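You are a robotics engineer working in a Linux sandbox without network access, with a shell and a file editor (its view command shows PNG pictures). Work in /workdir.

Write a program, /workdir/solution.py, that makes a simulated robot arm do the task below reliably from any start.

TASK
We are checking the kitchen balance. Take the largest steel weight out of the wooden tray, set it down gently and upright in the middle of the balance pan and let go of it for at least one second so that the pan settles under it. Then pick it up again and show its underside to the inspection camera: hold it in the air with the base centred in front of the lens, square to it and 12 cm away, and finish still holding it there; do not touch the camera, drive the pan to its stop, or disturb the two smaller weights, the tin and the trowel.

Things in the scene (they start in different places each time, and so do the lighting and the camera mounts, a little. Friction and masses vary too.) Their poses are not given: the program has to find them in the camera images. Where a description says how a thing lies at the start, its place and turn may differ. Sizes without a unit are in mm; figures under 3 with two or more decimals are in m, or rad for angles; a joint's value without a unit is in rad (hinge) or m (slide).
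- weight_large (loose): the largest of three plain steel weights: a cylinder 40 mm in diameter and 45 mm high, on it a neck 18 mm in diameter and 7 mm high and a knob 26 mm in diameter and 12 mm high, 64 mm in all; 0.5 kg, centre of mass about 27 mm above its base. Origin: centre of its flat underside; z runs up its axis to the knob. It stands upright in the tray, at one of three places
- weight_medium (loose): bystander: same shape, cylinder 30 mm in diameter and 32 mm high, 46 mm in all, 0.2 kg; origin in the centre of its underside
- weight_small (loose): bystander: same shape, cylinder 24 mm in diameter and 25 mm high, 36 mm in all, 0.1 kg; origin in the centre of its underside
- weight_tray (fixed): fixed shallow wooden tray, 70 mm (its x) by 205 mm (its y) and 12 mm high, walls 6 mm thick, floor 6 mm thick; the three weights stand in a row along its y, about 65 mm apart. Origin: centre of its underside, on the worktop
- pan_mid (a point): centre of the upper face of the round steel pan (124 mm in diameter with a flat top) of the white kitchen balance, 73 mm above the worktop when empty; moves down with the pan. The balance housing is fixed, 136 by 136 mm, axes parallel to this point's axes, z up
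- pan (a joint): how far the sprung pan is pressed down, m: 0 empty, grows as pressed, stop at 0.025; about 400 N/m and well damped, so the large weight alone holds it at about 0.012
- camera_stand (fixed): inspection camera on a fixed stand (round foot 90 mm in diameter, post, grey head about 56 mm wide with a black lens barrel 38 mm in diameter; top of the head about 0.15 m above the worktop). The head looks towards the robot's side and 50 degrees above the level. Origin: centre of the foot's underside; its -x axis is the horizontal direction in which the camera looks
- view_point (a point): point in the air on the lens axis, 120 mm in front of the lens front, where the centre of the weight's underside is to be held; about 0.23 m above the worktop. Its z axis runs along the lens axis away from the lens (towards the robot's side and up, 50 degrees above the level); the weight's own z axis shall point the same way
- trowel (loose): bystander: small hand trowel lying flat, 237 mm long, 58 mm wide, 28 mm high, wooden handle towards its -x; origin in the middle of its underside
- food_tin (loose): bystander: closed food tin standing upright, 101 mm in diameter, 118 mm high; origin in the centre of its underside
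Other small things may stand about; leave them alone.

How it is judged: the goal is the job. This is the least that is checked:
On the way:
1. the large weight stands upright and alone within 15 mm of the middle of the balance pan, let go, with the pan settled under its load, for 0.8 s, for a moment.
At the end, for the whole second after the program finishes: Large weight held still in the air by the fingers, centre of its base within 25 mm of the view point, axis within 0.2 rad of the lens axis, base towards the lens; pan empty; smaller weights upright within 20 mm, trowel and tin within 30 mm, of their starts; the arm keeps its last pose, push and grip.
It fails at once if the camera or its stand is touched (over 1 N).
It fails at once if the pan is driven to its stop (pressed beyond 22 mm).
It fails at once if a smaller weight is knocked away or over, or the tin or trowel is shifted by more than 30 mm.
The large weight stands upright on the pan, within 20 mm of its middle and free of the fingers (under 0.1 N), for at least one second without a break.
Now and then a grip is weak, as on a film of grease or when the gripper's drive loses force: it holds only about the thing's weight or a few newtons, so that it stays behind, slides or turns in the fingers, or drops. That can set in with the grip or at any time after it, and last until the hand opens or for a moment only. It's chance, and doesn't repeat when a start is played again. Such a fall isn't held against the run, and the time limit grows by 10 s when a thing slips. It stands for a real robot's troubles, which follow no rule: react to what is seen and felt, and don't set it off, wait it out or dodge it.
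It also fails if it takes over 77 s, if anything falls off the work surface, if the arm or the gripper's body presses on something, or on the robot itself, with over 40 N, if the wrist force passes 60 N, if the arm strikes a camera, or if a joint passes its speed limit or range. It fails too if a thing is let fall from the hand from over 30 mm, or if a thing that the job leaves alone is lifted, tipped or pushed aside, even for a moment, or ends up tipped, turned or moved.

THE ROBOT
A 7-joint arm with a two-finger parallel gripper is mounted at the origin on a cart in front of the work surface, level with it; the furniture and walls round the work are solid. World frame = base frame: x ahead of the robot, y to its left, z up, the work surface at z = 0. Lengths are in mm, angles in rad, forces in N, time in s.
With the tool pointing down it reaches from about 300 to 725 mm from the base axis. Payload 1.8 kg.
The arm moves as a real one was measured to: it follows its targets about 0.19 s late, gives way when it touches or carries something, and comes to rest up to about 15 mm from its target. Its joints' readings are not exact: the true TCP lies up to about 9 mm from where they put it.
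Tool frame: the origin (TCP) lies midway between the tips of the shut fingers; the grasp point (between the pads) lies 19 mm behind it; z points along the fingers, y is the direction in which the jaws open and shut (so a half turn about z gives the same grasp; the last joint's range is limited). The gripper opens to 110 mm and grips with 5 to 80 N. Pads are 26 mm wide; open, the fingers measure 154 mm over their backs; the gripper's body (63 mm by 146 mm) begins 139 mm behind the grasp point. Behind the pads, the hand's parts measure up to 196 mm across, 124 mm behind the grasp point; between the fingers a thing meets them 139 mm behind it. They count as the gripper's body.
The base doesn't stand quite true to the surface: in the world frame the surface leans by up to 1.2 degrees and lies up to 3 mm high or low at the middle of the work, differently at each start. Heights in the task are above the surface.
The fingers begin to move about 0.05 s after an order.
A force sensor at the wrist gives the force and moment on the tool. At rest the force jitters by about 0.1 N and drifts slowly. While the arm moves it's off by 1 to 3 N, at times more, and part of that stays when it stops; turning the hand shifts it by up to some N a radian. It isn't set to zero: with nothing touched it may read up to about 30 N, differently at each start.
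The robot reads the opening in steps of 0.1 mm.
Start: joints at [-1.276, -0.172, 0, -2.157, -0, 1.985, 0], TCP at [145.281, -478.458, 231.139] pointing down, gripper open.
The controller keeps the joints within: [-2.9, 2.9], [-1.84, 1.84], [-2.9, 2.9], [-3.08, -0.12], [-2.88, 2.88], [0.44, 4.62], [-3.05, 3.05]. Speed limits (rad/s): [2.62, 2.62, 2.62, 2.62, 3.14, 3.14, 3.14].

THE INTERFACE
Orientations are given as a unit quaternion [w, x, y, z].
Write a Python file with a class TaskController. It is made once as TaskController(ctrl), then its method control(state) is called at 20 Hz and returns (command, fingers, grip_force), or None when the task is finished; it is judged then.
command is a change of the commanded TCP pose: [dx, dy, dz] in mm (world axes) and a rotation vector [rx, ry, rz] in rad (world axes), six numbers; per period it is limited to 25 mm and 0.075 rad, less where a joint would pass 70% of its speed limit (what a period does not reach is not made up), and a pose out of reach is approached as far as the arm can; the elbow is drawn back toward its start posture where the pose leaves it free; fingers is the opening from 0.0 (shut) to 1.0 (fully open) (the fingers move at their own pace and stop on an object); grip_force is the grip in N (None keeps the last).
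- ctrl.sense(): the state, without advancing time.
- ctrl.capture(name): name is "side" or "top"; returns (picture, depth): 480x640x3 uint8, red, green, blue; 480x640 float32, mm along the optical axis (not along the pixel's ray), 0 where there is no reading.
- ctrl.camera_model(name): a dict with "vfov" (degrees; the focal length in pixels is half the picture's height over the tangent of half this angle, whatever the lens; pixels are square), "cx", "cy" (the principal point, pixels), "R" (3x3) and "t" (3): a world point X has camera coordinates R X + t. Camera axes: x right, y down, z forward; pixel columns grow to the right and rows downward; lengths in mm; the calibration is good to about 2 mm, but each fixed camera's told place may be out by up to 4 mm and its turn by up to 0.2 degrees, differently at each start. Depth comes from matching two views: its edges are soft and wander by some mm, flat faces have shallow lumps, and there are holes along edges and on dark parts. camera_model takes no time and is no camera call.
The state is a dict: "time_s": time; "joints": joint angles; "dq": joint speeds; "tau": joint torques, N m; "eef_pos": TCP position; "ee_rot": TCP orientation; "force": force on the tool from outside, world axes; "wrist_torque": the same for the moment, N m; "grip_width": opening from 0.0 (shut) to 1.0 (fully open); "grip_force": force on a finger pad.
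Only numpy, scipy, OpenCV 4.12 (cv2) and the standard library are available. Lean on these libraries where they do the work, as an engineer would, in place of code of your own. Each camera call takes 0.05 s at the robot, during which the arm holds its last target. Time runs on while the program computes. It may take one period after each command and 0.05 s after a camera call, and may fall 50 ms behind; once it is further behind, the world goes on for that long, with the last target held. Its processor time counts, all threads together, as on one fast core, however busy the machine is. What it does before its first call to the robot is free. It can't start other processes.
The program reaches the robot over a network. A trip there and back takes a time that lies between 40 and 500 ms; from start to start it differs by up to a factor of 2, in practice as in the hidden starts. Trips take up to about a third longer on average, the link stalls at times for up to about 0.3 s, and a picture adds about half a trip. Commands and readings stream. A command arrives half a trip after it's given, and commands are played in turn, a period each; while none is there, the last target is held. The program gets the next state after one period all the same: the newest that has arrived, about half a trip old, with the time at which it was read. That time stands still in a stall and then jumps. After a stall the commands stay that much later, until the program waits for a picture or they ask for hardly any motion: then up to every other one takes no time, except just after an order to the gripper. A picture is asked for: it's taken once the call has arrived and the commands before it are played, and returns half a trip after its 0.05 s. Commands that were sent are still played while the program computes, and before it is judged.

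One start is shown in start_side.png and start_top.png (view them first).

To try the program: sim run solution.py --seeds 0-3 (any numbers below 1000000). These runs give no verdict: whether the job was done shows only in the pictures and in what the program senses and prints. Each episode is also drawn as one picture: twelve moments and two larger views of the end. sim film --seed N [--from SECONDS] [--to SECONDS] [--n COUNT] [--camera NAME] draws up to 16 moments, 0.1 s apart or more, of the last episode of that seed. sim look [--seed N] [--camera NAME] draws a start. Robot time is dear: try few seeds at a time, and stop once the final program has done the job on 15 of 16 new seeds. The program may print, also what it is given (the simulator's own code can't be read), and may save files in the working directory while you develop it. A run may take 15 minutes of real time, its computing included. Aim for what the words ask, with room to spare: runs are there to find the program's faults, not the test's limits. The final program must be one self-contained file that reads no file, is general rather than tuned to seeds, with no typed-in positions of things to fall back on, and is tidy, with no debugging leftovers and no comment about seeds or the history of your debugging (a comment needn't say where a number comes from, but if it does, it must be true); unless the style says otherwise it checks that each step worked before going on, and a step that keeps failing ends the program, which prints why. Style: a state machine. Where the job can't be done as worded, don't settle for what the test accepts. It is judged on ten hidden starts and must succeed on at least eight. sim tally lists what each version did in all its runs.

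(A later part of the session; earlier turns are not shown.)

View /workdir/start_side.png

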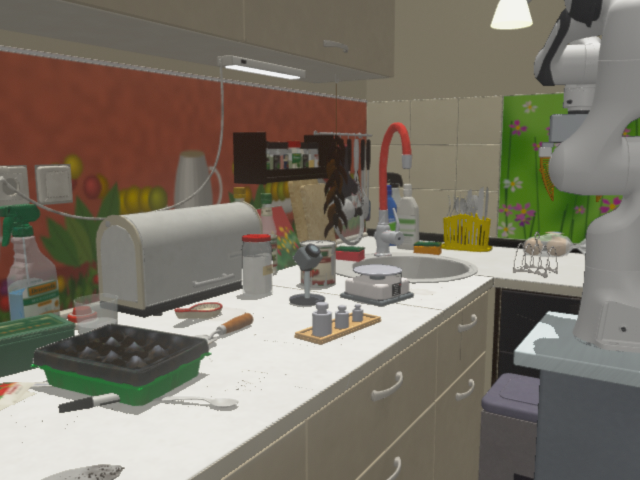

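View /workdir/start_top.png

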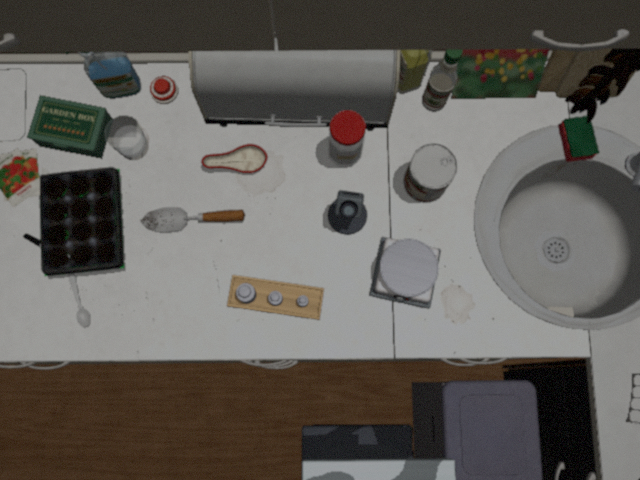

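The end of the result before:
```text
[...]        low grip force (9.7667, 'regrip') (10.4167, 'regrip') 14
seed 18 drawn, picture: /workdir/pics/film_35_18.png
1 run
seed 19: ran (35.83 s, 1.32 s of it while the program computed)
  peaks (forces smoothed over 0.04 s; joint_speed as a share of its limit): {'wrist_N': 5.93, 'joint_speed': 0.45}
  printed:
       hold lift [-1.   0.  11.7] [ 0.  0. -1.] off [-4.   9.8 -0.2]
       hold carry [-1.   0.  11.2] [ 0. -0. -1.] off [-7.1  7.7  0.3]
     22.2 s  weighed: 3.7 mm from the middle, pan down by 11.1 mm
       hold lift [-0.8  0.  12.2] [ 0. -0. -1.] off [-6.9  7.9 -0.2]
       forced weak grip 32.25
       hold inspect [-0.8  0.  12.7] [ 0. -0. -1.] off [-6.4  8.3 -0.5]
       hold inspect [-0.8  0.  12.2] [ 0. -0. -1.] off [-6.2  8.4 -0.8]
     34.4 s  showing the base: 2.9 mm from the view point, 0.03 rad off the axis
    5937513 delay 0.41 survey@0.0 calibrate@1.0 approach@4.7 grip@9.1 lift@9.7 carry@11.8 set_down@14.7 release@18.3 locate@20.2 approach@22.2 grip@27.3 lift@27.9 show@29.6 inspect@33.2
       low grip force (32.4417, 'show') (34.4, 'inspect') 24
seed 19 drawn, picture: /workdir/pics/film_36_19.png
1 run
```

```bash
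cd /workdir; sed -n 1,560p solution.py; awk 'length>100{print FILENAME": "FNR": "length}' solution.py
```

```bash
cd /workdir; sed -n '560,$p' solution.py
```

```text
"""Weigh the large steel weight on the balance, then show its base to the inspection camera.

Lengths are in mm, angles in rad, forces in N. Everything seen is kept in the top camera's
version of the world frame. The side camera is tied to it at the inspection lens, and the arm
by finding its fingers in the pictures.
"""
from collections import Counter, deque
from dataclasses import dataclass
from enum import Enum, auto

import cv2
import numpy as np
from scipy import ndimage
from scipy.spatial.transform import Rotation

PERIOD = 0.05
UP = np.array([0.0, 0.0, 1.0])
VERTICAL = np.outer(UP, UP)
TOOL_Y = np.array([0.0, 1.0, 0.0])

# The things.
WEIGHT_PARTS = ((20.0, 0.0, 45.0), (13.0, 52.0, 64.0))  # body and knob: radius, from, to
WEIGHT_RADIUS, WEIGHT_HEIGHT, WEIGHT_LOAD = 20.0, 64.0, 4.9
PAN_RADIUS, PAN_HEIGHT, PAN_SINK = 62.0, 73.0, 12.0
TRAY_SIZE, TRAY_FLOOR = (70.0, 205.0), 6.0
LENS_HEIGHT, LENS_ELEVATION, VIEW_DISTANCE = 138.0, np.radians(50.0), 120.0
HEAD_REAR, HEAD_REAR_DROP, HEAD_HALF_WIDTH = 49.0, 30.0, 27.0  # rear top edge, from the lens

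# The robot.
LINKS = ((0, 333, 0), (0, 0, -1), (0, 316, 1), (82.5, 0, 1),
         (-82.5, 384, -1), (0, 0, 1), (88, 0, 1))  # modified DH: a, d, twist in quarter turns
TOOL_LENGTH = 348.3
JOINT_RANGE = np.array([[-2.9, 2.9], [-1.84, 1.84], [-2.9, 2.9], [-3.08, -0.12],
                        [-2.88, 2.88], [0.44, 4.62], [-3.05, 3.05]])
JOINT_SPEED = 0.52 * np.array([2.62] * 4 + [3.14] * 3)  # the controller cuts off at 70%
FINGER = np.array([[0.0, 11.5, 0.0], [-35.0, 12.2, 18.0], [-75.0, 13.0, 32.0],
                   [-116.5, 13.0, 38.0]])  # sections: tool z, half width, thickness
FULL_OPENING, ARM_DELAY, SAG = 110.0, 0.24, 9.0

# How the job is done.
OPENING, GRIP_FORCE = 72.0, 45.0
HOLDING_WIDTH = (33.0, 43.0)  # opening while the pads are on the weight's body
EMPTY_WIDTH = 10.0
TIP_HEIGHT = 13.0             # finger tips above the base of the upright weight
WAY_IN, WAY_OUT = 105.0, 85.0  # straight stretches into and out of a grasp
CARRY_GAP = 26.0              # base above the pan while carrying
LOOK_RADIUS, TRAVEL_HEIGHT = 325.0, 190.0
FREE_SPEED, CARRY_SPEED, APPROACH_SPEED, TURN_SPEED = 420.0, 260.0, 110.0, 1.3
BUMP_FORCE = 12.0


class Failure(Exception):
    """The job can't go on."""


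class Slip(Exception):
    """The weight is no longer held as it was taken."""


class Bump(Exception):
    """The hand met something it shouldn't have."""


# ---------------------------------------------------------------- geometry

def unit(v):
    return v / np.linalg.norm(v)


def heading(angle):
    return np.array([np.cos(angle), np.sin(angle), 0.0])


def azimuth(v):
    return np.arctan2(v[..., 1], v[..., 0])


def wrap(angle):
    return (angle + np.pi) % (2 * np.pi) - np.pi


def swing(a, b):
    """The least rotation that takes direction a to direction b."""
    return Rotation.align_vectors([b], [a])[0]


def pointing_down(yaw):
    return Rotation.from_rotvec(np.multiply.outer(yaw, UP)) * Rotation.from_rotvec([np.pi, 0, 0])


def ring(radius, count):
    angles = np.linspace(0, 2 * np.pi, count, endpoint=False)
    return radius * np.c_[np.cos(angles), np.sin(angles)]


def grid(*ranges):
    return np.stack(np.meshgrid(*ranges), -1).reshape(-1, len(ranges))


def steps(reach, step):
    return np.arange(-reach, reach + step / 2, step)


def best_point(score, start, reach):
    """Coarse-to-fine search for the 2D point near `start` with the highest score."""
    for reach, step in ((reach, reach / 14), (reach / 10, reach / 70)):
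        tries = start + grid(steps(reach, step), steps(reach, step))
        scores = score(tries)
        start = tries[np.argmax(scores)]
    return start, scores.max()


@dataclass
class Pose:
    pos: np.ndarray
    rot: Rotation

    def moved(self, shift):
        return Pose(self.pos + shift, self.rot)

    def backed_off(self, distance):
        return self.moved(-distance * self.rot.apply(UP))

    def attitude(self):
        """Yaw, counted on from the arm's azimuth so that the last joint never wraps, and tilt."""
        tilt = swing(-UP, self.rot.apply(UP))
        yaw = azimuth((tilt.inv() * self.rot).apply([1.0, 0.0, 0.0]))
        return azimuth(self.pos) + wrap(yaw - azimuth(self.pos)), tilt.as_rotvec()


@dataclass
class Weight:
    """Centre of the base and direction to the knob, in the world or in the tool frame."""
    base: np.ndarray
    axis: np.ndarray

    def point(self, height):
        return self.base + np.multiply.outer(height, self.axis)

    def in_world(self, tool):
        return Weight(tool.pos + tool.rot.apply(self.base), tool.rot.apply(self.axis))

    def in_tool(self, tool):
        back = tool.rot.inv()
        return Weight(back.apply(self.base - tool.pos), back.apply(self.axis))

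    def differs(self, other):
        """How far the base and the axis are from another pose's."""
        return (np.linalg.norm(self.base - other.base),
                np.arccos(np.clip(self.axis @ other.axis, -1, 1)))

    def upright(self):
        return self.axis[2] > 0.9


@dataclass
class Table:
    """The worktop's plane: it leans by `slope` and has z = 0 at `middle`."""
    slope: np.ndarray
    middle: np.ndarray

    @property
    def normal(self):
        return unit(np.r_[-self.slope, 1.0])

    def at(self, xy, height=0.0):
        xy = xy[..., :2]
        z = (xy - self.middle[:2]) @ self.slope + height
        return np.concatenate([xy, z[..., None]], axis=-1)

    def under(self, view, mask, height):
        """x, y where the rays of the masked pixels cross the given height."""
        rays = view.rays[mask]
        gap = (self.at(view.eye, height) - view.eye) @ self.normal
        return (view.eye + rays * (gap / (rays @ self.normal))[:, None])[:, :2]


# ---------------------------------------------------------------- seeing

class View:
    """A camera's picture and depth. A scene point X shows where the model puts X + shift."""

    def __init__(self, frames, model, shift=(0.0, 0.0, 0.0)):
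        self.rgb = np.mean([picture for picture, _ in frames], axis=0, dtype=np.float32)
        self.grey = cv2.cvtColor(self.rgb, cv2.COLOR_RGB2GRAY)
        depths = np.array([depth for _, depth in frames])
        self.depth = depths.sum(0) / np.maximum((depths > 0).sum(0, dtype=np.float32), 1)
        self.valid = self.depth > 0
        self.R = np.asarray(model["R"])
        self.eye = -np.asarray(model["t"]) @ self.R - shift
        self.focal = 0.5 * self.depth.shape[0] / np.tan(np.radians(model["vfov"]) / 2)
        self.centre = np.array([model["cx"], model["cy"]])

    def distance(self, points):
        return (points - self.eye) @ self.R[2]

    def project(self, points):
        c = (points - self.eye) @ self.R.T
        return c[..., :2] / c[..., 2:] * self.focal + self.centre

    def image_shifts(self, point, shifts):
        return self.project(point + shifts) - self.project(point)

    def across(self, point):
        """Two unit vectors square to the line of sight to `point`."""
        sight = unit(point - self.eye)
        first = unit(np.cross(self.R[1], sight))
        return np.array([first, np.cross(sight, first)])

    def brightness(self, points):
        return sample(self.grey, self.project(points))

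    def warmth(self):
        """How strongly orange each pixel is."""
        red, green, blue = cv2.split(self.rgb)
        return (red - blue) / (red + blue + 10) * ((green > 0.5 * red) & (green < 0.9 * red))

    def measure_heights(self):
        """Fit the worktop in the depth; sets points and height, returns slope and middle."""
        v, u = np.indices(self.depth.shape)
        self.rays = (np.dstack([u, v]) - self.centre) / self.focal @ self.R[:2] + self.R[2]
        points = self.eye + self.rays * self.depth[..., None]
        x, y, z = points.transpose(2, 0, 1)
        self.in_reach = self.valid & (x > 300) & (np.hypot(x, y) < 850)
        near = points[self.in_reach & (abs(z) < 25)][::3]
        design = np.c_[near[:, :2], np.ones(len(near))]
        keep = np.ones(len(near), bool)
        for band in (12, 8, 5, 4, 3, 3):
            plane = np.linalg.lstsq(design[keep], near[keep, 2], rcond=None)[0]
            keep = abs(near[:, 2] - design @ plane) < band
        middle = near[keep].mean(0)
        scale = self.eye[2] / (self.eye[2] - middle[2])  # the depth's own scale error
        self.points = self.eye + (points - self.eye) * scale
        self.height = z - plane[0] * x - plane[1] * y - plane[2]
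        self.worktop = self.in_reach & (abs(self.height) < 4)
        return plane[:2], middle


def sample(image, pixels):
    return ndimage.map_coordinates(image, [pixels[..., 1], pixels[..., 0]], order=1, mode="nearest")


def blobs(mask, least):
    """The mask's connected parts of at least `least` pixels, pinholes filled."""
    mask = cv2.morphologyEx(mask.astype(np.uint8), cv2.MORPH_CLOSE, np.ones((3, 3), np.uint8))
    count, labels, stats, _ = cv2.connectedComponentsWithStats(mask)
    return [labels == k for k in range(1, count) if stats[k, cv2.CC_STAT_AREA] >= least]


def outline(pixels, count):
    """Evenly spaced points on the convex hull of `pixels`, and the outward normals there."""
    hull = pixels[cv2.convexHull(pixels.astype(np.float32), returnPoints=False)[:, 0]]
    sides = np.roll(hull, -1, axis=0) - hull
    lengths = np.linalg.norm(sides, axis=1) + 1e-9
    starts = np.r_[0, np.cumsum(lengths)]
    along = np.linspace(0, starts[-1], count, endpoint=False)
    k = np.searchsorted(starts, along, "right") - 1
    tangents = sides[k] / lengths[k, None]
    points = hull[k] + tangents * (along - starts[k])[:, None]
    normals = tangents[:, ::-1] * [1, -1]
    return points, normals * np.sign(np.sum((points - points.mean(0)) * normals))


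def find_pan(top, table):
    """Centre of the empty pan: a disc of the right height and size, refined on its rim."""
    def rim(centres):
        inner, edge, outer = (
            top.brightness(table.at(centres[:, None] + ring(PAN_RADIUS + d, 90), PAN_HEIGHT))
            for d in (-3, 0, 3))
        return np.sqrt(abs(inner - edge) + abs(edge - outer)).mean(1)

    for blob in blobs(top.in_reach & (abs(top.height - PAN_HEIGHT) < 9), 1500):
        xy = table.under(top, blob, PAN_HEIGHT)
        radii = np.linalg.norm(xy - xy.mean(0), axis=1)
        if abs(1.5 * radii.mean() - PAN_RADIUS) < 8 and np.mean(radii < PAN_RADIUS) > 0.85:
            return table.at(best_point(rim, xy.mean(0), 5.0)[0], PAN_HEIGHT)
    raise Failure("the balance pan is not to be seen")


def find_tray(top, table):
    """The tray's centre and the direction of its length: the wood-coloured patch of its size."""
    red, _, blue = (top.rgb / np.median(top.rgb[top.worktop], axis=0)).transpose(2, 0, 1)
    warmth = (red - blue) / (red + blue + 0.05) * (top.in_reach & (abs(top.height) < 40))
    boxes = [cv2.minAreaRect(table.under(top, blob, 10.0).astype(np.float32))
             for level in (0.06, 0.1, 0.14, 0.18) for blob in blobs(warmth > level, 800)]
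    misfits = [abs(np.sort(size) - TRAY_SIZE).max() for _, size, _ in boxes]
    if min(misfits, default=np.inf) > 20:
        raise Failure("the tray is not to be seen")
    centre, size, angle = boxes[np.argmin(misfits)]
    along = heading(np.radians(angle + (90 if size[1] > size[0] else 0)))
    return table.at(np.array(centre), TRAY_FLOOR), along


def glass_contrast(view, centres, axis):
    """How well a bright disc in a black barrel, facing along `axis`, fits at each centre."""
    face = swing(UP, axis).as_matrix().T[:2]
    glass, barrel = (view.brightness(centres[:, None] + spots @ face)
                     for spots in (np.r_[ring(4, 8), ring(8, 16)], ring(15, 32)))
    return glass.mean(1) - glass.std(1) - np.median(barrel, axis=1)


def find_lens(top, table):
    """Centre of the lens front and the direction in which the lens looks."""
    white = np.median(top.grey[top.worktop])
    heads = top.in_reach & (abs(top.height - LENS_HEIGHT) < 30) & (top.grey < 0.7 * white)
    fits = [best_point(lambda xy: glass_contrast(top, table.at(xy, LENS_HEIGHT), UP),
                       table.under(top, blob, LENS_HEIGHT).mean(0), 25.0)
            for blob in blobs(heads, 250)]
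    xy, contrast = max(fits, key=lambda fit: fit[1], default=(None, 0.0))
    if contrast < 0.08 * white:
        raise Failure("the inspection camera's lens is not to be seen")
    lens = table.at(xy, LENS_HEIGHT)

    def head_edges(angle):
        back, left = heading(angle), heading(angle + np.pi / 2)
        rear = lens + HEAD_REAR * back - HEAD_REAR_DROP * UP
        ridge = rear + np.outer(np.linspace(5, 24, 8), 1.6 * UP - back)
        points = np.r_[rear + np.outer(np.linspace(-20, 20, 16), left),
                       ridge + HEAD_HALF_WIDTH * left, ridge - HEAD_HALF_WIDTH * left]
        out = 2 * np.repeat([back, left, -left], [16, 8, 8], axis=0)
        return np.mean(top.brightness(points + out) - top.brightness(points - out))

    angle = max(azimuth(lens) + steps(1.3, 0.01), key=head_edges)
    axis = np.sin(LENS_ELEVATION) * UP - np.cos(LENS_ELEVATION) * heading(angle)
    return lens, swing(UP, table.normal).apply(axis)


def side_camera_shift(side, lens, axis, pan_rim):
    """How far from its model's prediction the side camera shows the lens and the pan."""
    across = side.across(lens)
    rim, normals = outline(side.project(pan_rim), 80)

    def fit(shifts):
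        moved = rim + side.image_shifts(pan_rim.mean(0), shifts @ across)[:, None]
        step = abs(sample(side.grey, moved + normals) - sample(side.grey, moved - normals))
        return glass_contrast(side, lens + shifts @ across, axis) + 70 * np.mean(step / (step + 15), 1)

    return best_point(fit, np.zeros(2), 20.0)[0] @ across


def finger_corners(tool, opening):
    """The corners of each of the two fingers, in the world."""
    corners = np.array([[side * half, opening / 2 + 1 + back * thickness, z]
                        for z, half, thickness in FINGER for side in (-1, 1) for back in (0, 1)])
    return [tool.pos + tool.rot.apply(corners * [1, side, 1]) for side in (-1, 1)]


def find_fingers(view, tool, opening):
    """The shift of `tool`, square to the line of sight, that fits the fingers; None if unseen."""
    edges = [outline(view.project(corners), 80) for corners in finger_corners(tool, opening)]
    points, normals = (np.concatenate(part) for part in zip(*edges))
    inside = grid([0.0], np.outer([-1, 1], opening / 2 + np.arange(4, 20, 2)).ravel(),
                  np.arange(-80.0, -30, 5))
    warmth, across = view.warmth(), view.across(tool.pos)
    typical = np.percentile(sample(warmth, view.project(tool.pos + tool.rot.apply(inside))), 75)
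    if typical < 0.2:
        return None
    orange = np.clip((warmth / typical - 0.3) / 0.6, 0, 1)

    def fit(shifts):
        moved = points + view.image_shifts(tool.pos, shifts @ across)[:, None]
        return sum((sample(orange, moved - d * normals) - sample(orange, moved + d * normals)).mean(1)
                   for d in (0.7, 1.5)) / 2

    shift, score = best_point(fit, np.zeros(2), 20.0)
    return shift @ across if score > 0.18 else None


def covered(pixels, spots):
    """Which of `spots` lie in the convex hull of `pixels`."""
    sides = ConvexHull(pixels).equations
    return np.all(spots @ sides[:, :2].T + sides[:, 2] < 0, axis=1)


def silhouette(view, weight):
    """The pixels that the weight would cover."""
    face = swing(UP, weight.axis).as_matrix().T[:2]
    parts = [view.project(np.concatenate([weight.point(h) + ring(radius - 0.5, 16) @ face
                                          for h in ends])) for radius, *ends in WEIGHT_PARTS]
    spots = view.project(weight.point(WEIGHT_HEIGHT / 2)) + grid(steps(30, 1.0), steps(30, 1.0))
    return spots[covered(parts[0], spots) | covered(parts[1], spots)]


def fit_silhouette(view, evidence, guess, pivot, turns, shifts):
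    """The best of `guess` turned about its middle and shifted, and its score (1 at most).

    `evidence` is +1 where a pixel speaks for the weight and -1 where it speaks against it.
    """
    middle, area, fits = guess.point(WEIGHT_HEIGHT / 2), len(silhouette(view, guess)), []
    moves = view.image_shifts(middle, shifts)[:, None]
    for turn in turns:
        axis = Rotation.from_rotvec(turn * pivot).apply(guess.axis)
        turned = Weight(middle - WEIGHT_HEIGHT / 2 * axis, axis)
        scores = sample(evidence, silhouette(view, turned) + moves).sum(1) / area
        scores -= 0.001 * np.linalg.norm(shifts, axis=1) + 0.05 * abs(turn)
        fits.append((Weight(turned.base + shifts[np.argmax(scores)], axis), scores.max()))
    return max(fits, key=lambda fit: fit[1])


def held_evidence(view, first, tool, opening):
    """Evidence for the held weight: grey, new since the `first` view, and as near as the hand."""
    behind = view.depth - view.distance(tool.pos)
    far = view.valid & ((behind > 70) | (first.valid & (view.depth > first.depth - 25)))
    near = view.valid & ~far
    new = np.maximum(np.clip(abs(view.rgb - first.rgb).sum(2) / 30 - 0.3, 0, 1),
                     ndimage.binary_erosion(near, iterations=2))
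    grey = np.clip(2 - np.ptp(view.rgb, axis=2) / (0.22 * view.grey + 4), 0, 1)
    evidence = 2 * np.minimum(new, grey) * ~ndimage.binary_erosion(far) - 1
    # Shadows make things close behind look new, so there only the depth can speak for the weight.
    close_behind = ndimage.binary_dilation(
        first.valid & (first.depth < view.distance(tool.pos) + 130), iterations=4)
    evidence[close_behind & (evidence > 0) & ~(view.valid & (abs(behind + 15) < 45) & near)] = 0
    hidden = (view.valid & (behind < -90)).astype(np.uint8)
    nearer = min(finger_corners(tool, opening), key=lambda c: np.linalg.norm(c.mean(0) - view.eye))
    cv2.fillConvexPoly(hidden, cv2.convexHull(np.round(16 * view.project(nearer)).astype(np.int32)),
                       1, shift=4)
    return evidence * (1 - hidden)


def find_held_weight(view, first, tool, opening, hold):
    """The weight's pose in the tool frame, last known as `hold`; None if it doesn't show.

    One view shows well how far it has slid along its axis. A move across the pads or a turn shows
    only if the camera looks somewhat along the jaws, and is believed only if it fits clearly better.
    """
    last, pivot = hold.in_world(tool), tool.rot.apply(TOOL_Y)
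    evidence = held_evidence(view, first, tool, opening)
    plane = np.array([-last.axis, np.cross(pivot, last.axis)])
    best, score = fit_silhouette(view, evidence, last, pivot, [0.0],
                                 grid(np.arange(-10, 40, 0.5), [0.0]) @ plane)
    if abs(unit(tool.pos - view.eye) @ pivot) > 0.25 and score > 0:
        shifts = grid(steps(8, 2), steps(15, 1.5)) @ plane
        shifted, shifted_score = fit_silhouette(view, evidence, best, pivot, [0.0], shifts)
        turned, turned_score = fit_silhouette(view, evidence, best, pivot, steps(0.8, 0.1), shifts)
        if turned_score > shifted_score + 0.04:
            best, score = turned, turned_score
        elif shifted_score > score + 0.08:
            best, score = shifted, shifted_score
    return best.in_tool(tool) if score > 0.25 else None


def refine_standing(top, guess):
    """Refine a standing weight's place in the top view.

    Its shoulder and knob are bright discs with darker rims, and it is less yellow than the tray;
    a shadow's edge is neither.
    """
    red, _, blue = cv2.split(top.rgb)
    yellow = (red - blue) / (red + blue + 10)
    around = np.c_[ring(1.0, 48), np.zeros(48)]

    def fit(shifts):
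        bases = guess.base + np.c_[shifts, np.zeros(len(shifts))][:, None]
        score = 0.0
        for radius, _, height in WEIGHT_PARTS:
            face, rim = (top.brightness(bases + (height - 1) * guess.axis + r * around)
                         for r in (radius - 3.5, radius))
            score += np.tanh((face - rim) / 15).mean(1)
        inner, outer = (sample(yellow, top.project(bases + 25 * guess.axis + r * around))
                        for r in (WEIGHT_RADIUS - 3, WEIGHT_RADIUS + 3))
        return score + 4 * (outer - inner).mean(1)

    shift, score = best_point(fit, np.zeros(2), 7.0)
    return Weight(guess.base + np.r_[shift, 0.0], guess.axis), score


def refine_lying(top, rise, centre):
    """A lying weight's pose from `rise`, the height that is new in the top view."""
    evidence = np.clip((rise - 17) / 8, -1, 1) * top.valid
    shifts = grid(steps(6, 1.5), steps(6, 1.5), [0.0])
    guesses = [Weight(centre - 27 * heading(a), heading(a)) for a in np.arange(8) * np.pi / 4]
    return max((fit_silhouette(top, evidence, guess, UP, steps(0.4, 0.1), shifts)
                for guess in guesses), key=lambda fit: fit[1])


class Scene:
    """What the first pictures show."""

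    def __init__(self, top, side):
        (top_slope, middle), (side_slope, _) = top.measure_heights(), side.measure_heights()
        self.table = table = Table((top_slope + side_slope) / 2, middle)
        self.top, self.side = top, side
        self.pan = find_pan(top, table)
        self.tray, self.tray_along = find_tray(top, table)
        lens, lens_axis = find_lens(top, table)
        self.view_pose = Weight(lens + VIEW_DISTANCE * lens_axis, lens_axis)
        pan_rim = table.at(self.pan[:2] + ring(PAN_RADIUS, 48), PAN_HEIGHT)
        self.side_shift = side_camera_shift(side, lens, lens_axis, pan_rim)
        self.first_weight = self._tallest_in_tray(top)
        self.front_edge = np.percentile(top.points[top.worktop][:, 0], 1)

        on_weight = np.linalg.norm((top.points - self.first_weight.base)[..., :2], axis=-1) < 36
        holes = ndimage.distance_transform_edt(~top.valid, return_distances=False, return_indices=True)
        self.ground = np.where(on_weight, TRAY_FLOOR, top.height)[tuple(holes)]
        things = (top.valid & (self.ground > 22) & (self.ground < 1000)
                  & (top.points[..., 0] > self.front_edge))
        self.obstacles = cKDTree(top.points[::2, ::2][things[::2, ::2]])

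    def in_tray(self, points):
        offset = points - self.tray
        return ((abs(offset @ self.tray_along) < TRAY_SIZE[1] / 2)
                & (abs(offset @ np.cross(UP, self.tray_along)) < TRAY_SIZE[0] / 2))

    def _tallest_in_tray(self, top):
        tall = blobs(top.valid & self.in_tray(top.points) & (top.height > 40), 100)
        if not tall:
            raise Failure("the large weight is not in the tray")
        blob = max(tall, key=np.sum) & top.valid
        base = self.table.at(top.points[blob].mean(0), TRAY_FLOOR)
        return refine_standing(top, Weight(base, self.table.normal))[0]

    def off_pan_middle(self, point):
        return np.linalg.norm((point - self.pan)[..., :2], axis=-1)

    def pan_sink(self, top):
        radius = self.off_pan_middle(top.points)
        rim = top.valid & (radius > 36) & (radius < 52)
        return np.median((self.ground - top.height)[rim])

    def find_weight(self, top):
        """The large weight wherever it has come to rest, or None: it is what is new in the depth."""
        arm = ndimage.binary_dilation(top.valid & (top.height > 170), iterations=3)
        new = top.in_reach & ~arm & (top.height - self.ground > 18)
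        fits = []
        for blob in blobs(ndimage.binary_opening(new, iterations=2), 130):
            if np.any(ndimage.binary_dilation(blob, iterations=2) & arm):
                continue
            blob &= top.valid
            centre = top.points[blob].mean(0)
            on_pan = self.off_pan_middle(centre) < PAN_RADIUS
            floor = PAN_HEIGHT - PAN_SINK if on_pan else np.median(self.ground[blob])
            height = np.percentile(top.height[blob], 95) - floor
            if blob.sum() > 900 or not 30 < height < 80:
                continue
            if height > 52:
                guess = Weight(self.table.at(centre, floor), self.table.normal)
                fits.append(refine_standing(top, guess))
            else:
                centre = self.table.at(centre, max(floor, floor + height - 42) + WEIGHT_RADIUS)
                fits.append(refine_lying(top, top.height - self.ground + on_pan * PAN_SINK, centre))
        return max(fits, key=lambda fit: fit[1])[0] if fits else None


# ---------------------------------------------------------------- planning

def joint_frames(joints):
    frames, frame = [], np.eye(4)
    for (a, d, twist), angle in zip(LINKS, joints):
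        c, s, ct, st = np.cos(angle), np.sin(angle), 1 - abs(twist), twist
        frame = frame @ [[c, -s, 0, a], [s * ct, c * ct, -st, -d * st],
                         [s * st, c * st, ct, d * ct], [0, 0, 0, 1]]
        frames.append(frame)
    return np.array(frames)


def solve_joints(pos, rot, joints):
    """Joints for a pose near the given joints, and the wrist's place; None if out of reach."""
    for _ in range(12):
        frames = joint_frames(joints)
solution.py: 337: 103
solution.py: 363: 102
solution.py: 425: 101
solution.py: 494: 103
solution.py: 522: 101
solution.py: 567: 103
solution.py: 701: 104
solution.py: 843: 106
solution.py: 970: 104
solution.py: 992: 105
solution.py: 1004: 104
solution.py: 1028: 102
solution.py: 1055: 104
solution.py: 1099: 102
solution.py: 1192: 101
```

```text
        frames = joint_frames(joints)
        axes, origins = frames[:, :3, 2], frames[:, :3, 3]
        tcp = origins[-1] + TOOL_LENGTH * axes[-1]
        error = np.r_[(pos - tcp) / 500, cv2.Rodrigues(rot @ frames[-1, :3, :3].T)[0][:, 0]]
        if np.linalg.norm(error) < 0.004:
            return joints, origins[5]
        jacobian = np.c_[np.cross(axes, tcp - origins) / 500, axes].T
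        joints = joints + jacobian.T @ np.linalg.solve(jacobian @ jacobian.T + 1e-3 * np.eye(6), error)
    return None


def path(start, goal, detour, progress):
    """Positions and rotations on the way from start to goal, bowed out by `detour`."""
    (yaw0, tilt0), (yaw1, tilt1) = start.attitude(), goal.attitude()
    positions = (start.pos + np.outer(progress, goal.pos - start.pos)
                 + np.outer(np.sin(np.pi * progress), detour))
    tilts = Rotation.from_rotvec(tilt0 + np.outer(progress, tilt1 - tilt0))
    return positions, tilts * pointing_down(yaw0 + progress * (yaw1 - yaw0))


@dataclass
class Route:
    goal: Pose
    detour: np.ndarray
    least_time: float  # that the joints need
    last_joints: np.ndarray


class Planner:
    """Chooses goal poses and detours that keep the hand clear of the things and within reach."""

    DETOURS = grid([0.0, -40, -80, -130, 60, 140], [0.0], [0.0, 40, 90, 150])
    MARGIN = 25.0

    def __init__(self, scene):
        self.scene = scene

    @staticmethod
    def spheres(hold):
        """Centres in the tool frame and radii of spheres that stand for the hand and its load."""
        opening = OPENING if hold is None else 2 * WEIGHT_RADIUS
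        z = np.array([-10.0, -30, -50, -70, -95, -120, -145])
        half = np.interp(-z, -FINGER[:, 0], FINGER[:, 2]) / 2
        finger = np.c_[0 * z, opening / 2 + half, z, np.maximum(half, 8) + 4]
        body = [[0, y, z, 40] for y in (-42, 0, 42) for z in (-190, -240)]
        wrist = [[0, 0, -300, 85], [0, 0, -370, 60], [0, 0, -430, 60]]
        load = [] if hold is None else [[*hold.point(22.0), WEIGHT_RADIUS]]
        spheres = np.array([*finger, *(finger * [1, -1, 1, 1]), *body, *wrist, *load])
        return spheres[:, :3], spheres[:, 3]

    def crowding(self, positions, rotations, hold, floor=0.0):
        """A cost for how near the hand comes to things higher than `floor`, and to the worktop."""
        centres, radii = self.spheres(hold)
        turns = rotations.as_matrix().reshape(-1, 3, 3).transpose(0, 2, 1)
        centres = positions[:, None] + centres @ turns
        obstacles = self.scene.obstacles
        gaps, nearest = obstacles.query(centres, distance_upper_bound=120.0)
        gaps[obstacles.data[nearest % obstacles.n, 2] < floor] = np.inf
        gaps = np.minimum(gaps, centres[..., 2] + 20) - radii
        return 5000 * np.sum(np.maximum(0, 1 - gaps / self.MARGIN) ** 4)

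    def joint_path(self, positions, rotations, joints):
        """The joints along the given poses, starting with `joints`; None if one is out of reach."""
        way = [joints]
        for pos, rot in zip(positions, rotations.as_matrix()):
            solved = solve_joints(pos, rot, way[-1])
            if solved is None:
                return None
            joints, wrist = solved
            if (np.any(joints < JOINT_RANGE[:, 0] + 0.1) or np.any(joints > JOINT_RANGE[:, 1] - 0.1)
                    or np.hypot(*wrist[:2]) < 190 or wrist[2] < 160
                    or self.scene.obstacles.query(wrist)[0] < 130):
                return None
            way.append(joints)
        return np.array(way)

    def route(self, start, goal, joints, hold):
        """The best way to `goal`, or None if the arm can't get there."""
        progress = np.linspace(0, 1, 21)[1:]
        straight, rotations = path(start, goal, np.zeros(3), progress)
        ways = [straight + np.outer(np.sin(np.pi * progress), d) for d in self.DETOURS]

        def cost(k):
            cramped = np.maximum(0, 380 - np.hypot(*ways[k][:, :2].T)).sum()
            overboard = np.maximum(0, self.scene.front_edge + 90 - ways[k][:, 0]).sum()
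            return (self.crowding(ways[k], rotations, hold) + np.linalg.norm(self.DETOURS[k])
                    + cramped + (0 if hold is None else overboard))

        for k in sorted(range(len(ways)), key=cost)[:3]:
            way = self.joint_path(ways[k][1::2], rotations[1::2], joints)
            if way is not None:
                least_time = 10 * np.max(abs(np.diff(way[1:], axis=0)) / JOINT_SPEED)
                return Route(goal, self.DETOURS[k], least_time, way[-1])
        return None

    def choose(self, start, options, joints, hold, way_in=0.0):
        """The route to the best of the (pose, dislike) options, to `way_in` short of the pose."""
        start_yaw = start.attitude()[0] - azimuth(start.pos)

        def line_in(goal):
            return (np.array([goal.backed_off(d).pos for d in np.linspace(way_in, 0, 3)]),
                    Rotation.concatenate([goal.rot] * 3))

        def cost(option):
            goal, dislike = option
            wrist_turn = abs(goal.attitude()[0] - azimuth(goal.pos) - start_yaw)
            return dislike + 20 * wrist_turn + self.crowding(*line_in(goal), hold, goal.pos[2] + 8)

        for goal, _ in sorted(options, key=cost):
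            route = self.route(start, goal.backed_off(way_in), joints, hold)
            if route and self.joint_path(*line_in(goal), route.last_joints) is not None:
                return route
        raise Failure("the arm can't reach the pose that is needed")


def spins(axis):
    return Rotation.from_rotvec(np.outer(np.arange(24) * np.pi / 12, axis))


def grasp_options(weight, jaws):
    """Grasps of the body: from above with the jaws near `jaws`, or aslant if the weight lies."""
    if weight.upright():
        first = swing(UP, weight.axis) * pointing_down(azimuth(jaws) + np.pi / 2)
        rotations = spins(weight.axis) * first
        return [(Pose(weight.point(TIP_HEIGHT), rot), 600 * (1 - (rot.apply(TOOL_Y) @ jaws) ** 2))
                for rot in rotations]
    options = []
    for slant in (0.75, 0.6, 0.45, 0.3):
        lean = Rotation.from_rotvec(slant * np.cross(UP, weight.axis))
        for flip, dislike in ((np.pi, 0.0), (0.0, 100.0)):  # the first suits the view point better
            rot = lean * pointing_down(azimuth(weight.axis) + flip)
            tool = Pose(weight.point(25.0) + 9 * rot.apply(UP), rot)
            options.append((tool, dislike + 1500 * (0.75 - slant)))
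    return options


def look_options(tool, eye, margin):
    """Poses near the base that keep the wrist `margin` off the line of sight to where `tool` is."""
    wrist_yaw = np.clip(tool.attitude()[0] - azimuth(tool.pos), -2.4, 2.4)
    sight, options = unit(tool.pos * [1, 1, 0] - eye), []
    for angle in np.arange(-1.2, 1.0, 0.1):
        pose = Pose(LOOK_RADIUS * heading(angle) + TRAVEL_HEIGHT * UP, pointing_down(angle + wrist_yaw))
        gap = min(np.linalg.norm(np.cross(pose.backed_off(d).pos - eye, sight)) for d in (300, 500))
        options.append((pose, np.linalg.norm(pose.pos - tool.pos) + 20 * max(0, margin - gap)))
    return options


def holding_options(hold, target, jaws, eye):
    """Tool poses that put the held weight at `target`.

    Best with the jaws along `jaws`, the hand upright, and the weight in sight of `eye`.
    """
    flat, sight = unit(jaws - (jaws @ target.axis) * target.axis), unit(target.base - eye)
    first = Rotation.align_vectors([target.axis, flat], [hold.axis, TOOL_Y], [np.inf, 1])[0]
    options = []
    for rot in spins(target.axis) * first:
        _, y, z = rot.as_matrix().T
        dislike = 300 * (1 - (y @ flat) ** 2) + 1500 * z[2] + 600 * max(0.0, z @ sight)
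        options.append((Pose(target.base - rot.apply(hold.base), rot), dislike))
    return options


# ---------------------------------------------------------------- moving

class Arm:
    """Streams the arm along a reference and trims away what its friction and sag leave.

    The motions are generators that yield one command per period.
    """

    def __init__(self, state):
        self.offset = np.zeros(3)  # from the joints' idea of the TCP to the cameras'
        self.state, self.fresh = state, True
        self.recent = deque([state], maxlen=6)
        self.reference = self.sent = self.read()
        self.trim, self.turn_trim = np.zeros(3), np.zeros(3)
        self.history = deque([self.reference] * 60, maxlen=60)
        self.delay = 0.6           # from a command to seeing its result, s
        self.idle = 0.0            # how long the reference has stood still, s
        self.opening = FULL_OPENING
        self.least_width = 0.0     # below this the fingers have lost what they held

    def update(self, state):
        self.fresh = state["time_s"] > self.state["time_s"]
        self.state = state
        if self.fresh:
            self.recent.append(state)

    def read(self):
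        return Pose(np.array(self.state["eef_pos"]),
                    Rotation.from_quat(np.roll(self.state["ee_rot"], -1)))

    @property
    def pose(self):
        return self.read().moved(self.offset)

    @property
    def target(self):
        return self.reference.moved(self.offset)

    @property
    def width(self):
        return self.state["grip_width"] * FULL_OPENING

    def grip_is_weak(self):
        return self.state["grip_force"] < 0.9 * GRIP_FORCE

    def force(self, count=3):
        return np.mean([s["force"] for s in list(self.recent)[-count:]], axis=0)

    def velocity(self):
        old, new = self.recent[max(0, len(self.recent) - 4)], self.recent[-1]
        return (new["eef_pos"] - old["eef_pos"]) / max(new["time_s"] - old["time_s"], PERIOD)

    def start_from_here(self, drop=0.0):
        """Take the present place, less `drop`, as the reference, without moving."""
        pos = self.read().pos - drop * UP
        self.trim = self.sent.pos - pos
        self.reference = Pose(pos, self.reference.rot)
        self.history.extend([self.reference] * self.history.maxlen)

    def _servo(self, axes):
        """Integrate the error along `axes`, a projection matrix."""
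        now = self.read()
        due = self.history[-min(round(self.delay / PERIOD), self.history.maxlen)]
        error = axes @ (due.pos - now.pos)
        velocity = axes @ self.velocity()
        if np.linalg.norm(velocity) > 25:  # it is still on its way
            error -= (error @ unit(velocity)) * unit(velocity)
        gain = 0.6 * PERIOD / self.delay
        self.trim = np.clip(self.trim + gain * np.clip(error, -9, 9), -30, 30)
        turn = (due.rot * now.rot.inv()).as_rotvec()
        self.turn_trim += gain * np.clip(turn - np.clip(turn, -0.035, 0.035), -0.05, 0.05)

    def step(self, servo=None):
        """One period at the present reference, trimming along the axes `servo` if given."""
        if servo is not None and self.fresh:
            self._servo(servo)
        self.idle = self.idle + PERIOD if self.reference is self.history[-1] else 0.0
        self.history.append(self.reference)
        last = self.sent
        self.sent = Pose(self.reference.pos + self.trim,
                         Rotation.from_rotvec(self.turn_trim) * self.reference.rot)
        yield np.r_[self.sent.pos - last.pos, (self.sent.rot * last.rot.inv()).as_rotvec()]
        if self.width < self.least_width:
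            raise Slip(f"the fingers have closed to {self.width:.0f} mm")

    def wait(self, seconds):
        for _ in range(round(seconds / PERIOD)):
            yield from self.step()

    def guard(self, tare, limit):
        if np.linalg.norm(self.force() - tare) > limit:
            raise Bump("the wrist felt a push")

    def move(self, goal, speed, detour=(0.0, 0.0, 0.0), least_time=0.0, limit=BUMP_FORCE,
             stop=lambda: False):
        """Go to `goal` at an even pace, with a ramp at each end, or until `stop()`."""
        start, goal = self.reference, goal.moved(-self.offset)
        positions, rotations = path(start, goal, detour, np.linspace(0, 1, 21))
        stride = np.linalg.norm(np.diff(positions, axis=0), axis=1).max()
        turn = (rotations[1:] * rotations[:-1].inv()).magnitude().max()
        duration = max(20 * stride / speed, 20 * turn / TURN_SPEED, least_time)
        rate = np.convolve(np.ones(int(duration / PERIOD) + 1), np.hanning(11))
        tare, rest_trim = self.force(), SAG * UP * (self.least_width > 0)
        for pos, rot in zip(*path(start, goal, detour, np.cumsum(rate) / rate.sum())):
            if stop():
                return
            # What friction needed at one place is of no use at the next.
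            fading = min(1.0, np.linalg.norm(pos - self.reference.pos) / 60)
            self.trim = self.trim + fading * (rest_trim - self.trim)
            self.reference = Pose(pos, rot)
            yield from self.step()
            self.guard(tare, limit + 5 * (rot * start.rot.inv()).magnitude())

    def advance(self, direction, distance, speed, stop):
        """Go straight on for `distance` or until `stop()`, slowly while the hand is off the line.

        The joints' friction stays the same while they keep moving, so the trim can take it out.
        """
        sideways = np.eye(3) - np.outer(direction, direction)
        while distance > 0 and not stop():
            off = np.linalg.norm(sideways @ (self.reference.pos - self.read().pos))
            pace = speed * np.interp(off, [2.5, 7.0], [1.0, 0.3]) * np.interp(distance, [0, 15], [0.4, 1])
            stride = min(distance, pace * PERIOD) if self.fresh else 0.0
            self.reference, distance = self.reference.moved(stride * direction), distance - stride
            yield from self.step(sideways)

    def settle(self, tolerance=None, axes=np.eye(3)):
        """Wait for the arm to rest, trimmed to within `tolerance` along `axes` if one is given."""
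        tare = self.force()
        for _ in range(round((self.delay + 2.0) / PERIOD)):
            arrived = self.idle >= self.delay - 0.1
            close = tolerance is None or np.linalg.norm(
                axes @ (self.reference.pos - self.read().pos)) < tolerance
            if arrived and close and self.fresh and np.linalg.norm(self.velocity()) < 8:
                return
            yield from self.step(axes if arrived and not close else None)
            if tolerance is not None:
                self.guard(tare, BUMP_FORCE)

    def make_up_lost_motion(self):
        """At rest in free space: send again what the controller cut off the commands."""
        now = self.read()
        shift, turn = self.reference.pos - now.pos, (self.reference.rot * now.rot.inv()).as_rotvec()
        if np.linalg.norm(shift) > 16 or np.linalg.norm(turn) > 0.09:
            for _ in range(10):
                self.sent = Pose(self.sent.pos - shift / 10,
                                 Rotation.from_rotvec(-turn / 10) * self.sent.rot)
                yield from self.step()
            self.idle = 0.0
            yield from self.settle()

    def set_fingers(self, opening):
< truncated lines 315-321 >
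...ived = abs(self.width - opening) < 3 or self.state["grip_force"] > 5
            if np.ptp(widths) < 0.5 and arrived:
                return
            yield from self.step()


# ---------------------------------------------------------------- the job

class State(Enum):
    SURVEY = auto()     # find the things
    CALIBRATE = auto()  # find the fingers, above the tray
    APPROACH = auto()   # put the open fingers round the weight's body
    GRIP = auto()       # close them
    LIFT = auto()       # raise the weight and see that it came along
    REGRIP = auto()     # the grip felt weak on lifting: put the weight back and open
    CARRY = auto()      # bring it over the middle of the pan
    SET_DOWN = auto()   # lower it until the pan bears it
    RELEASE = auto()    # let go and back off
    LOCATE = auto()     # draw away, look where the weight is and whether it has been weighed
    SHOW = auto()       # bring its base to the view point
    INSPECT = auto()    # see that it is there and stays there
    RECOVER = auto()    # after a slip or a bump
    DONE = auto()


class TaskController:
    MOST_VISITS = 8       # of any one state
    LAST_RETURN = 50.0    # s; later than this there is no time to go back to the pan and regrip

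    def __init__(self, ctrl):
        self.ctrl = ctrl
        self.arm = self.scene = self.planner = None
        self.weight = None      # its pose in the world when it last rested
        self.grasp = None       # the tool pose from which it is taken
        self.empty_force = 0.0  # upward wrist force there, before gripping
        self.hold = None        # its pose in the tool frame, while it is held
        self.placed = False     # it was set down on the pan, which is still to be checked
        self.weighed = False
        self.machine = self.run()

    def control(self, state):
        if self.arm is None:
            self.arm = Arm(state)
        self.arm.update(state)
        command = next(self.machine, None)
        if command is None:
            return None
        return command, self.arm.opening / FULL_OPENING, GRIP_FORCE

    def run(self):
        """The state machine. Each state is a generator of commands that returns the next state."""
        handlers = {
            State.SURVEY: self.survey, State.CALIBRATE: self.calibrate,
            State.APPROACH: self.approach, State.GRIP: self.grip, State.LIFT: self.lift,
            State.REGRIP: self.regrip, State.CARRY: self.carry, State.SET_DOWN: self.set_down,
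            State.RELEASE: self.release, State.LOCATE: self.locate, State.SHOW: self.show,
            State.INSPECT: self.inspect, State.RECOVER: self.recover}
        state, visits = State.SURVEY, Counter()
        while state is not State.DONE:
            visits[state] += 1
            try:
                if visits[state] > self.MOST_VISITS:
                    raise Failure("the step keeps failing")
                state = yield from handlers[state]()
            except (Slip, Bump) as trouble:
                self.say(f"{state.name}: {trouble}")
                state = State.RECOVER
            except Failure as failure:
                self.say(f"giving up in {state.name}: {failure}")
                return

    def say(self, text):
        print(f"{self.arm.state['time_s']:5.1f} s  {text}")

    # ---- shared steps

    def look(self, name, count=1):
        frames = [self.ctrl.capture(name) for _ in range(count)]
        self.arm.update(self.ctrl.sense())
        shift = self.scene.side_shift if self.scene and name == "side" else np.zeros(3)
        return View(frames, self.ctrl.camera_model(name), shift)

    def find_hand(self, *views):
        """Correct the arm's offset by where the fingers show; False if a view doesn't have them."""
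        tool = self.arm.pose
        shifts = [find_fingers(view, tool, self.arm.width) for view in views]
        if any(shift is None for shift in shifts):
            return False
        planes = [view.across(tool.pos) for view in views]
        design = np.vstack(planes + [0.1 * np.eye(3)])
        wanted = np.concatenate([plane @ shift for plane, shift in zip(planes, shifts)] + [np.zeros(3)])
        self.arm.offset = self.arm.offset + np.linalg.lstsq(design, wanted, rcond=None)[0]
        return True

    def check_hold(self, tolerance=9.0):
        """Measure the weight in the fingers; False if it has moved in them."""
        for name, first in (("side", self.scene.side), ("top", self.scene.top)):
            view = self.look(name)
            hold = self.find_hand(view) and find_held_weight(view, first, self.arm.pose,
                                                             self.arm.width, self.hold)
            if hold:
                break
        else:
            self.say("neither camera shows the held weight: going by the fingers' opening")
            return True
        (slide, turn), self.hold = hold.differs(self.hold), hold
        if slide > tolerance or turn > 0.15:
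            self.say(f"the weight has moved in the fingers by {slide:.0f} mm and {turn:.2f} rad")
            return False
        return True

    def plan(self, options, way_in=0.0):
        return self.planner.choose(self.arm.target, options, self.arm.state["joints"], self.hold, way_in)

    def travel(self, route):
        speed = FREE_SPEED if self.hold is None else CARRY_SPEED
        yield from self.arm.move(route.goal, speed, route.detour, route.least_time)

    def arrive(self, route):
        yield from self.travel(route)
        yield from self.arm.settle()
        yield from self.arm.make_up_lost_motion()

    def bring_weight_to(self, target, jaws):
        yield from self.arrive(self.plan(holding_options(self.hold, target, jaws, self.scene.side.eye)))

    def shift_weight_to(self, target):
        """Make the small move that takes the held weight to `target`."""
        tool = self.arm.target
        rot = swing(self.hold.in_world(tool).axis, target.axis) * tool.rot
        yield from self.arm.move(Pose(target.base - rot.apply(self.hold.base), rot), APPROACH_SPEED)

    def plan_grasp(self):
        in_tray = self.scene.in_tray(self.weight.base)
        jaws = np.cross(UP, self.scene.tray_along) if in_tray else self.lens_heading()
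        return self.plan(grasp_options(self.weight, jaws), WAY_IN)

    def lens_heading(self):
        return heading(azimuth(self.scene.view_pose.axis))

    def reach_in(self):
        """Go straight along the fingers to the grasp."""
        tare, inward = self.arm.force(5), self.grasp.rot.apply(UP)
        distance = (self.grasp.pos - self.arm.target.pos) @ inward
        yield from self.arm.advance(inward, distance, 75.0, stop=lambda: self.arm.guard(tare, 7.0))
        yield from self.arm.settle(3.0)

    def lower(self, distance, force):
        """Lower the weight gently by `distance`, or until the wrist's upward force passes `force`."""
        speed = min(28.0, 10.0 / self.arm.delay)
        yield from self.arm.advance(-UP, distance, speed, stop=lambda: self.arm.force(2)[2] > force)
        yield from self.arm.settle()

    def open_hand(self):
        self.arm.least_width, self.hold = 0.0, None
        yield from self.arm.set_fingers(OPENING)
        if self.arm.width < OPENING - 10:
            raise Failure("the fingers don't open")
        self.arm.start_from_here()

    # ---- states

    def survey(self):
        began = self.arm.state["time_s"]
        top, side = self.look("top", 2), self.look("side")
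        trip = ((self.arm.state["time_s"] - began) / 3 - PERIOD) / 1.5  # a picture takes 1.5 trips
        self.arm.delay = ARM_DELAY + 1.3 * np.clip(trip, 0.04, 0.5)
        self.scene = Scene(top, side)
        self.planner = Planner(self.scene)
        self.weight = self.scene.first_weight
        self.arm.opening = OPENING
        yield from self.arm.step()
        return State.CALIBRATE

    def calibrate(self):
        """Lean the hand out of the top camera's line of sight, so that both cameras see the fingers."""
        grasp = self.plan_grasp().goal
        pos, jaws = self.scene.table.at(grasp.pos, TRAVEL_HEIGHT), grasp.rot.apply(TOOL_Y)
        slant = np.arcsin(np.cross(-UP, unit(pos - self.scene.top.eye)) @ jaws)
        for lean in sorted((slant + 0.6, slant - 0.6), key=abs):
            pose = Pose(pos, Rotation.from_rotvec(lean * jaws) * grasp.rot)
            route = self.planner.route(self.arm.target, pose, self.arm.state["joints"], None)
            if route is None:
                continue
            yield from self.arrive(route)
            if self.find_hand(self.look("top"), self.look("side")):
                return State.APPROACH
        self.say("the fingers don't show in both cameras at once: going by the side camera")
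        return State.APPROACH

    def approach(self):
        route = self.plan_grasp()
        self.grasp = route.goal.backed_off(-WAY_IN)
        yield from self.arrive(route)
        self.find_hand(self.look("side"))
        yield from self.arm.move(self.grasp.backed_off(WAY_IN - 15), APPROACH_SPEED)
        yield from self.reach_in()
        return State.GRIP

    def grip(self):
        self.empty_force = self.arm.force(4)[2]
        yield from self.arm.set_fingers(0.0)
        if not HOLDING_WIDTH[0] < self.arm.width < HOLDING_WIDTH[1]:
            self.say(f"the grasp missed: the fingers stopped at {self.arm.width:.0f} mm")
            return State.RELEASE
        seen = self.weight.in_tool(self.arm.pose)
        self.hold = Weight(seen.base * [1, 0, 1], unit(seen.axis * [1, 0, 1]))  # the jaws centre it
        self.arm.least_width = HOLDING_WIDTH[0]
        return State.LIFT

    def lift(self):
        arm = self.arm

        def weak_near_rest():
            return arm.grip_is_weak() and np.linalg.norm(arm.pose.pos - self.grasp.pos) < 12

        base = self.hold.in_world(arm.pose).base
        goal = arm.pose.moved(max(self.scene.pan[2] + CARRY_GAP - base[2], 30.0) * UP)
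        arm.start_from_here(SAG)
        yield from arm.move(goal, APPROACH_SPEED, limit=BUMP_FORCE + WEIGHT_LOAD, stop=weak_near_rest)
        if np.linalg.norm(arm.target.pos - goal.pos) > 1:
            self.say("the grip feels weak")
            return State.REGRIP
        yield from arm.settle(6.0, VERTICAL)
        firm = self.check_hold() and arm.width > HOLDING_WIDTH[0] and not arm.grip_is_weak()
        return State.SHOW if self.weighed and firm else State.CARRY

    def regrip(self):
        yield from self.arm.settle()
        rise = self.arm.pose.pos[2] - self.grasp.pos[2]
        if rise > 5:
            yield from self.lower(rise + 2 * SAG, self.empty_force - 0.5 * WEIGHT_LOAD)
        if rise > 20:  # it may not stand where it stood
            return State.RELEASE
        yield from self.open_hand()
        if np.linalg.norm(self.arm.pose.pos - self.grasp.pos) > 4:
            yield from self.arm.move(self.grasp, APPROACH_SPEED)
            yield from self.arm.settle(3.0)
        return State.GRIP

    def carry(self):
        target = Weight(self.scene.pan + CARRY_GAP * UP, self.scene.table.normal)
        yield from self.bring_weight_to(target, self.lens_heading())
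        yield from self.arm.settle(5.0, VERTICAL)
        self.check_hold()
        miss, tilt = self.hold.in_world(self.arm.target).differs(target)
        if miss > 6 or tilt > 0.1:
            yield from self.shift_weight_to(target)
            yield from self.arm.settle(5.0, VERTICAL)
        return State.SET_DOWN

    def set_down(self):
        """Lower in strokes until the wrist is relieved of most of the weight."""
        tare = self.arm.force(5)[2]
        stroke, enough = CARRY_GAP + PAN_SINK + 2 * SAG, 0.5 * WEIGHT_LOAD
        for _ in range(5):
            yield from self.lower(stroke, tare + enough)
            borne = self.arm.force(4)[2] - tare
            sunk = self.scene.pan[2] - self.hold.in_world(self.arm.pose).base[2]
            if borne > 0.7 * WEIGHT_LOAD or sunk > PAN_SINK + 1:
                self.placed = True
                return State.RELEASE
            stroke, enough = np.clip(3.5 * (WEIGHT_LOAD - borne), 2.0, 10.0), max(borne, 0) + 2.0
        raise Failure("the pan doesn't take the weight")

    def release(self):
        yield from self.open_hand()
        here = self.arm.target
        back = here.backed_off(WAY_OUT).pos
        clear = Pose(np.r_[back[:2], here.pos[2] + WAY_OUT], here.rot)
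        yield from self.arm.move(clear, 2 * APPROACH_SPEED, limit=3 * BUMP_FORCE)
        return State.LOCATE

    def locate(self):
        left = self.arm.target
        for margin in (150.0, 330.0):
            yield from self.travel(self.plan(look_options(left, self.scene.top.eye, margin)))
            yield from self.arm.wait(ARM_DELAY)
            top = self.look("top")
            top.measure_heights()
            self.weight = self.scene.find_weight(top)
            if self.weight is not None:
                break
        else:
            raise Failure("the large weight is not to be seen")
        if self.placed:
            off, sink = self.scene.off_pan_middle(self.weight.base), self.scene.pan_sink(top)
            good = self.weight.upright() and off < 12 and abs(sink - PAN_SINK) < 5
            self.placed, self.weighed = False, self.weighed or good
            self.say(f"{'weighed' if good else 'not well placed'}: {off:.1f} mm from the middle, "
                     f"pan down by {sink:.1f} mm")
        return State.APPROACH

    def show(self):
        """With the jaws one above the other, gravity doesn't turn the weight between them."""
        yield from self.bring_weight_to(self.scene.view_pose, UP)
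        yield from self.arm.settle(4.0)
        return State.INSPECT

    def inspect(self):
        target = self.scene.view_pose
        if not self.check_hold() or self.arm.grip_is_weak():
            yield from self.arm.wait(0.3)
            sliding = not self.check_hold(tolerance=2.5)
            if sliding and self.arm.state["time_s"] < self.LAST_RETURN:
                return State.CARRY
        yield from self.arm.step()
        miss, tilt = self.hold.in_world(self.arm.pose).differs(target)
        if miss > 8 or tilt > 0.08:
            yield from self.shift_weight_to(target)
            yield from self.arm.settle(4.0)
            return State.INSPECT
        self.say(f"showing the base: {miss:.1f} mm from the view point, {tilt:.2f} rad off the axis")
        return State.DONE

    def recover(self):
        """Stop, and go on with the weight if it still hangs in the fingers, else without it."""
        self.arm.least_width = 0.0
        yield from self.arm.settle()
        if self.hold is None or self.arm.width < EMPTY_WIDTH:
            return State.RELEASE
        if self.arm.width < HOLDING_WIDTH[0]:  # the pads have caught the knob
            self.hold = Weight(np.array([0.0, 0.0, WEIGHT_HEIGHT - 18]), -UP)
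        self.arm.least_width = self.arm.width - 5
        return State.LIFT
```

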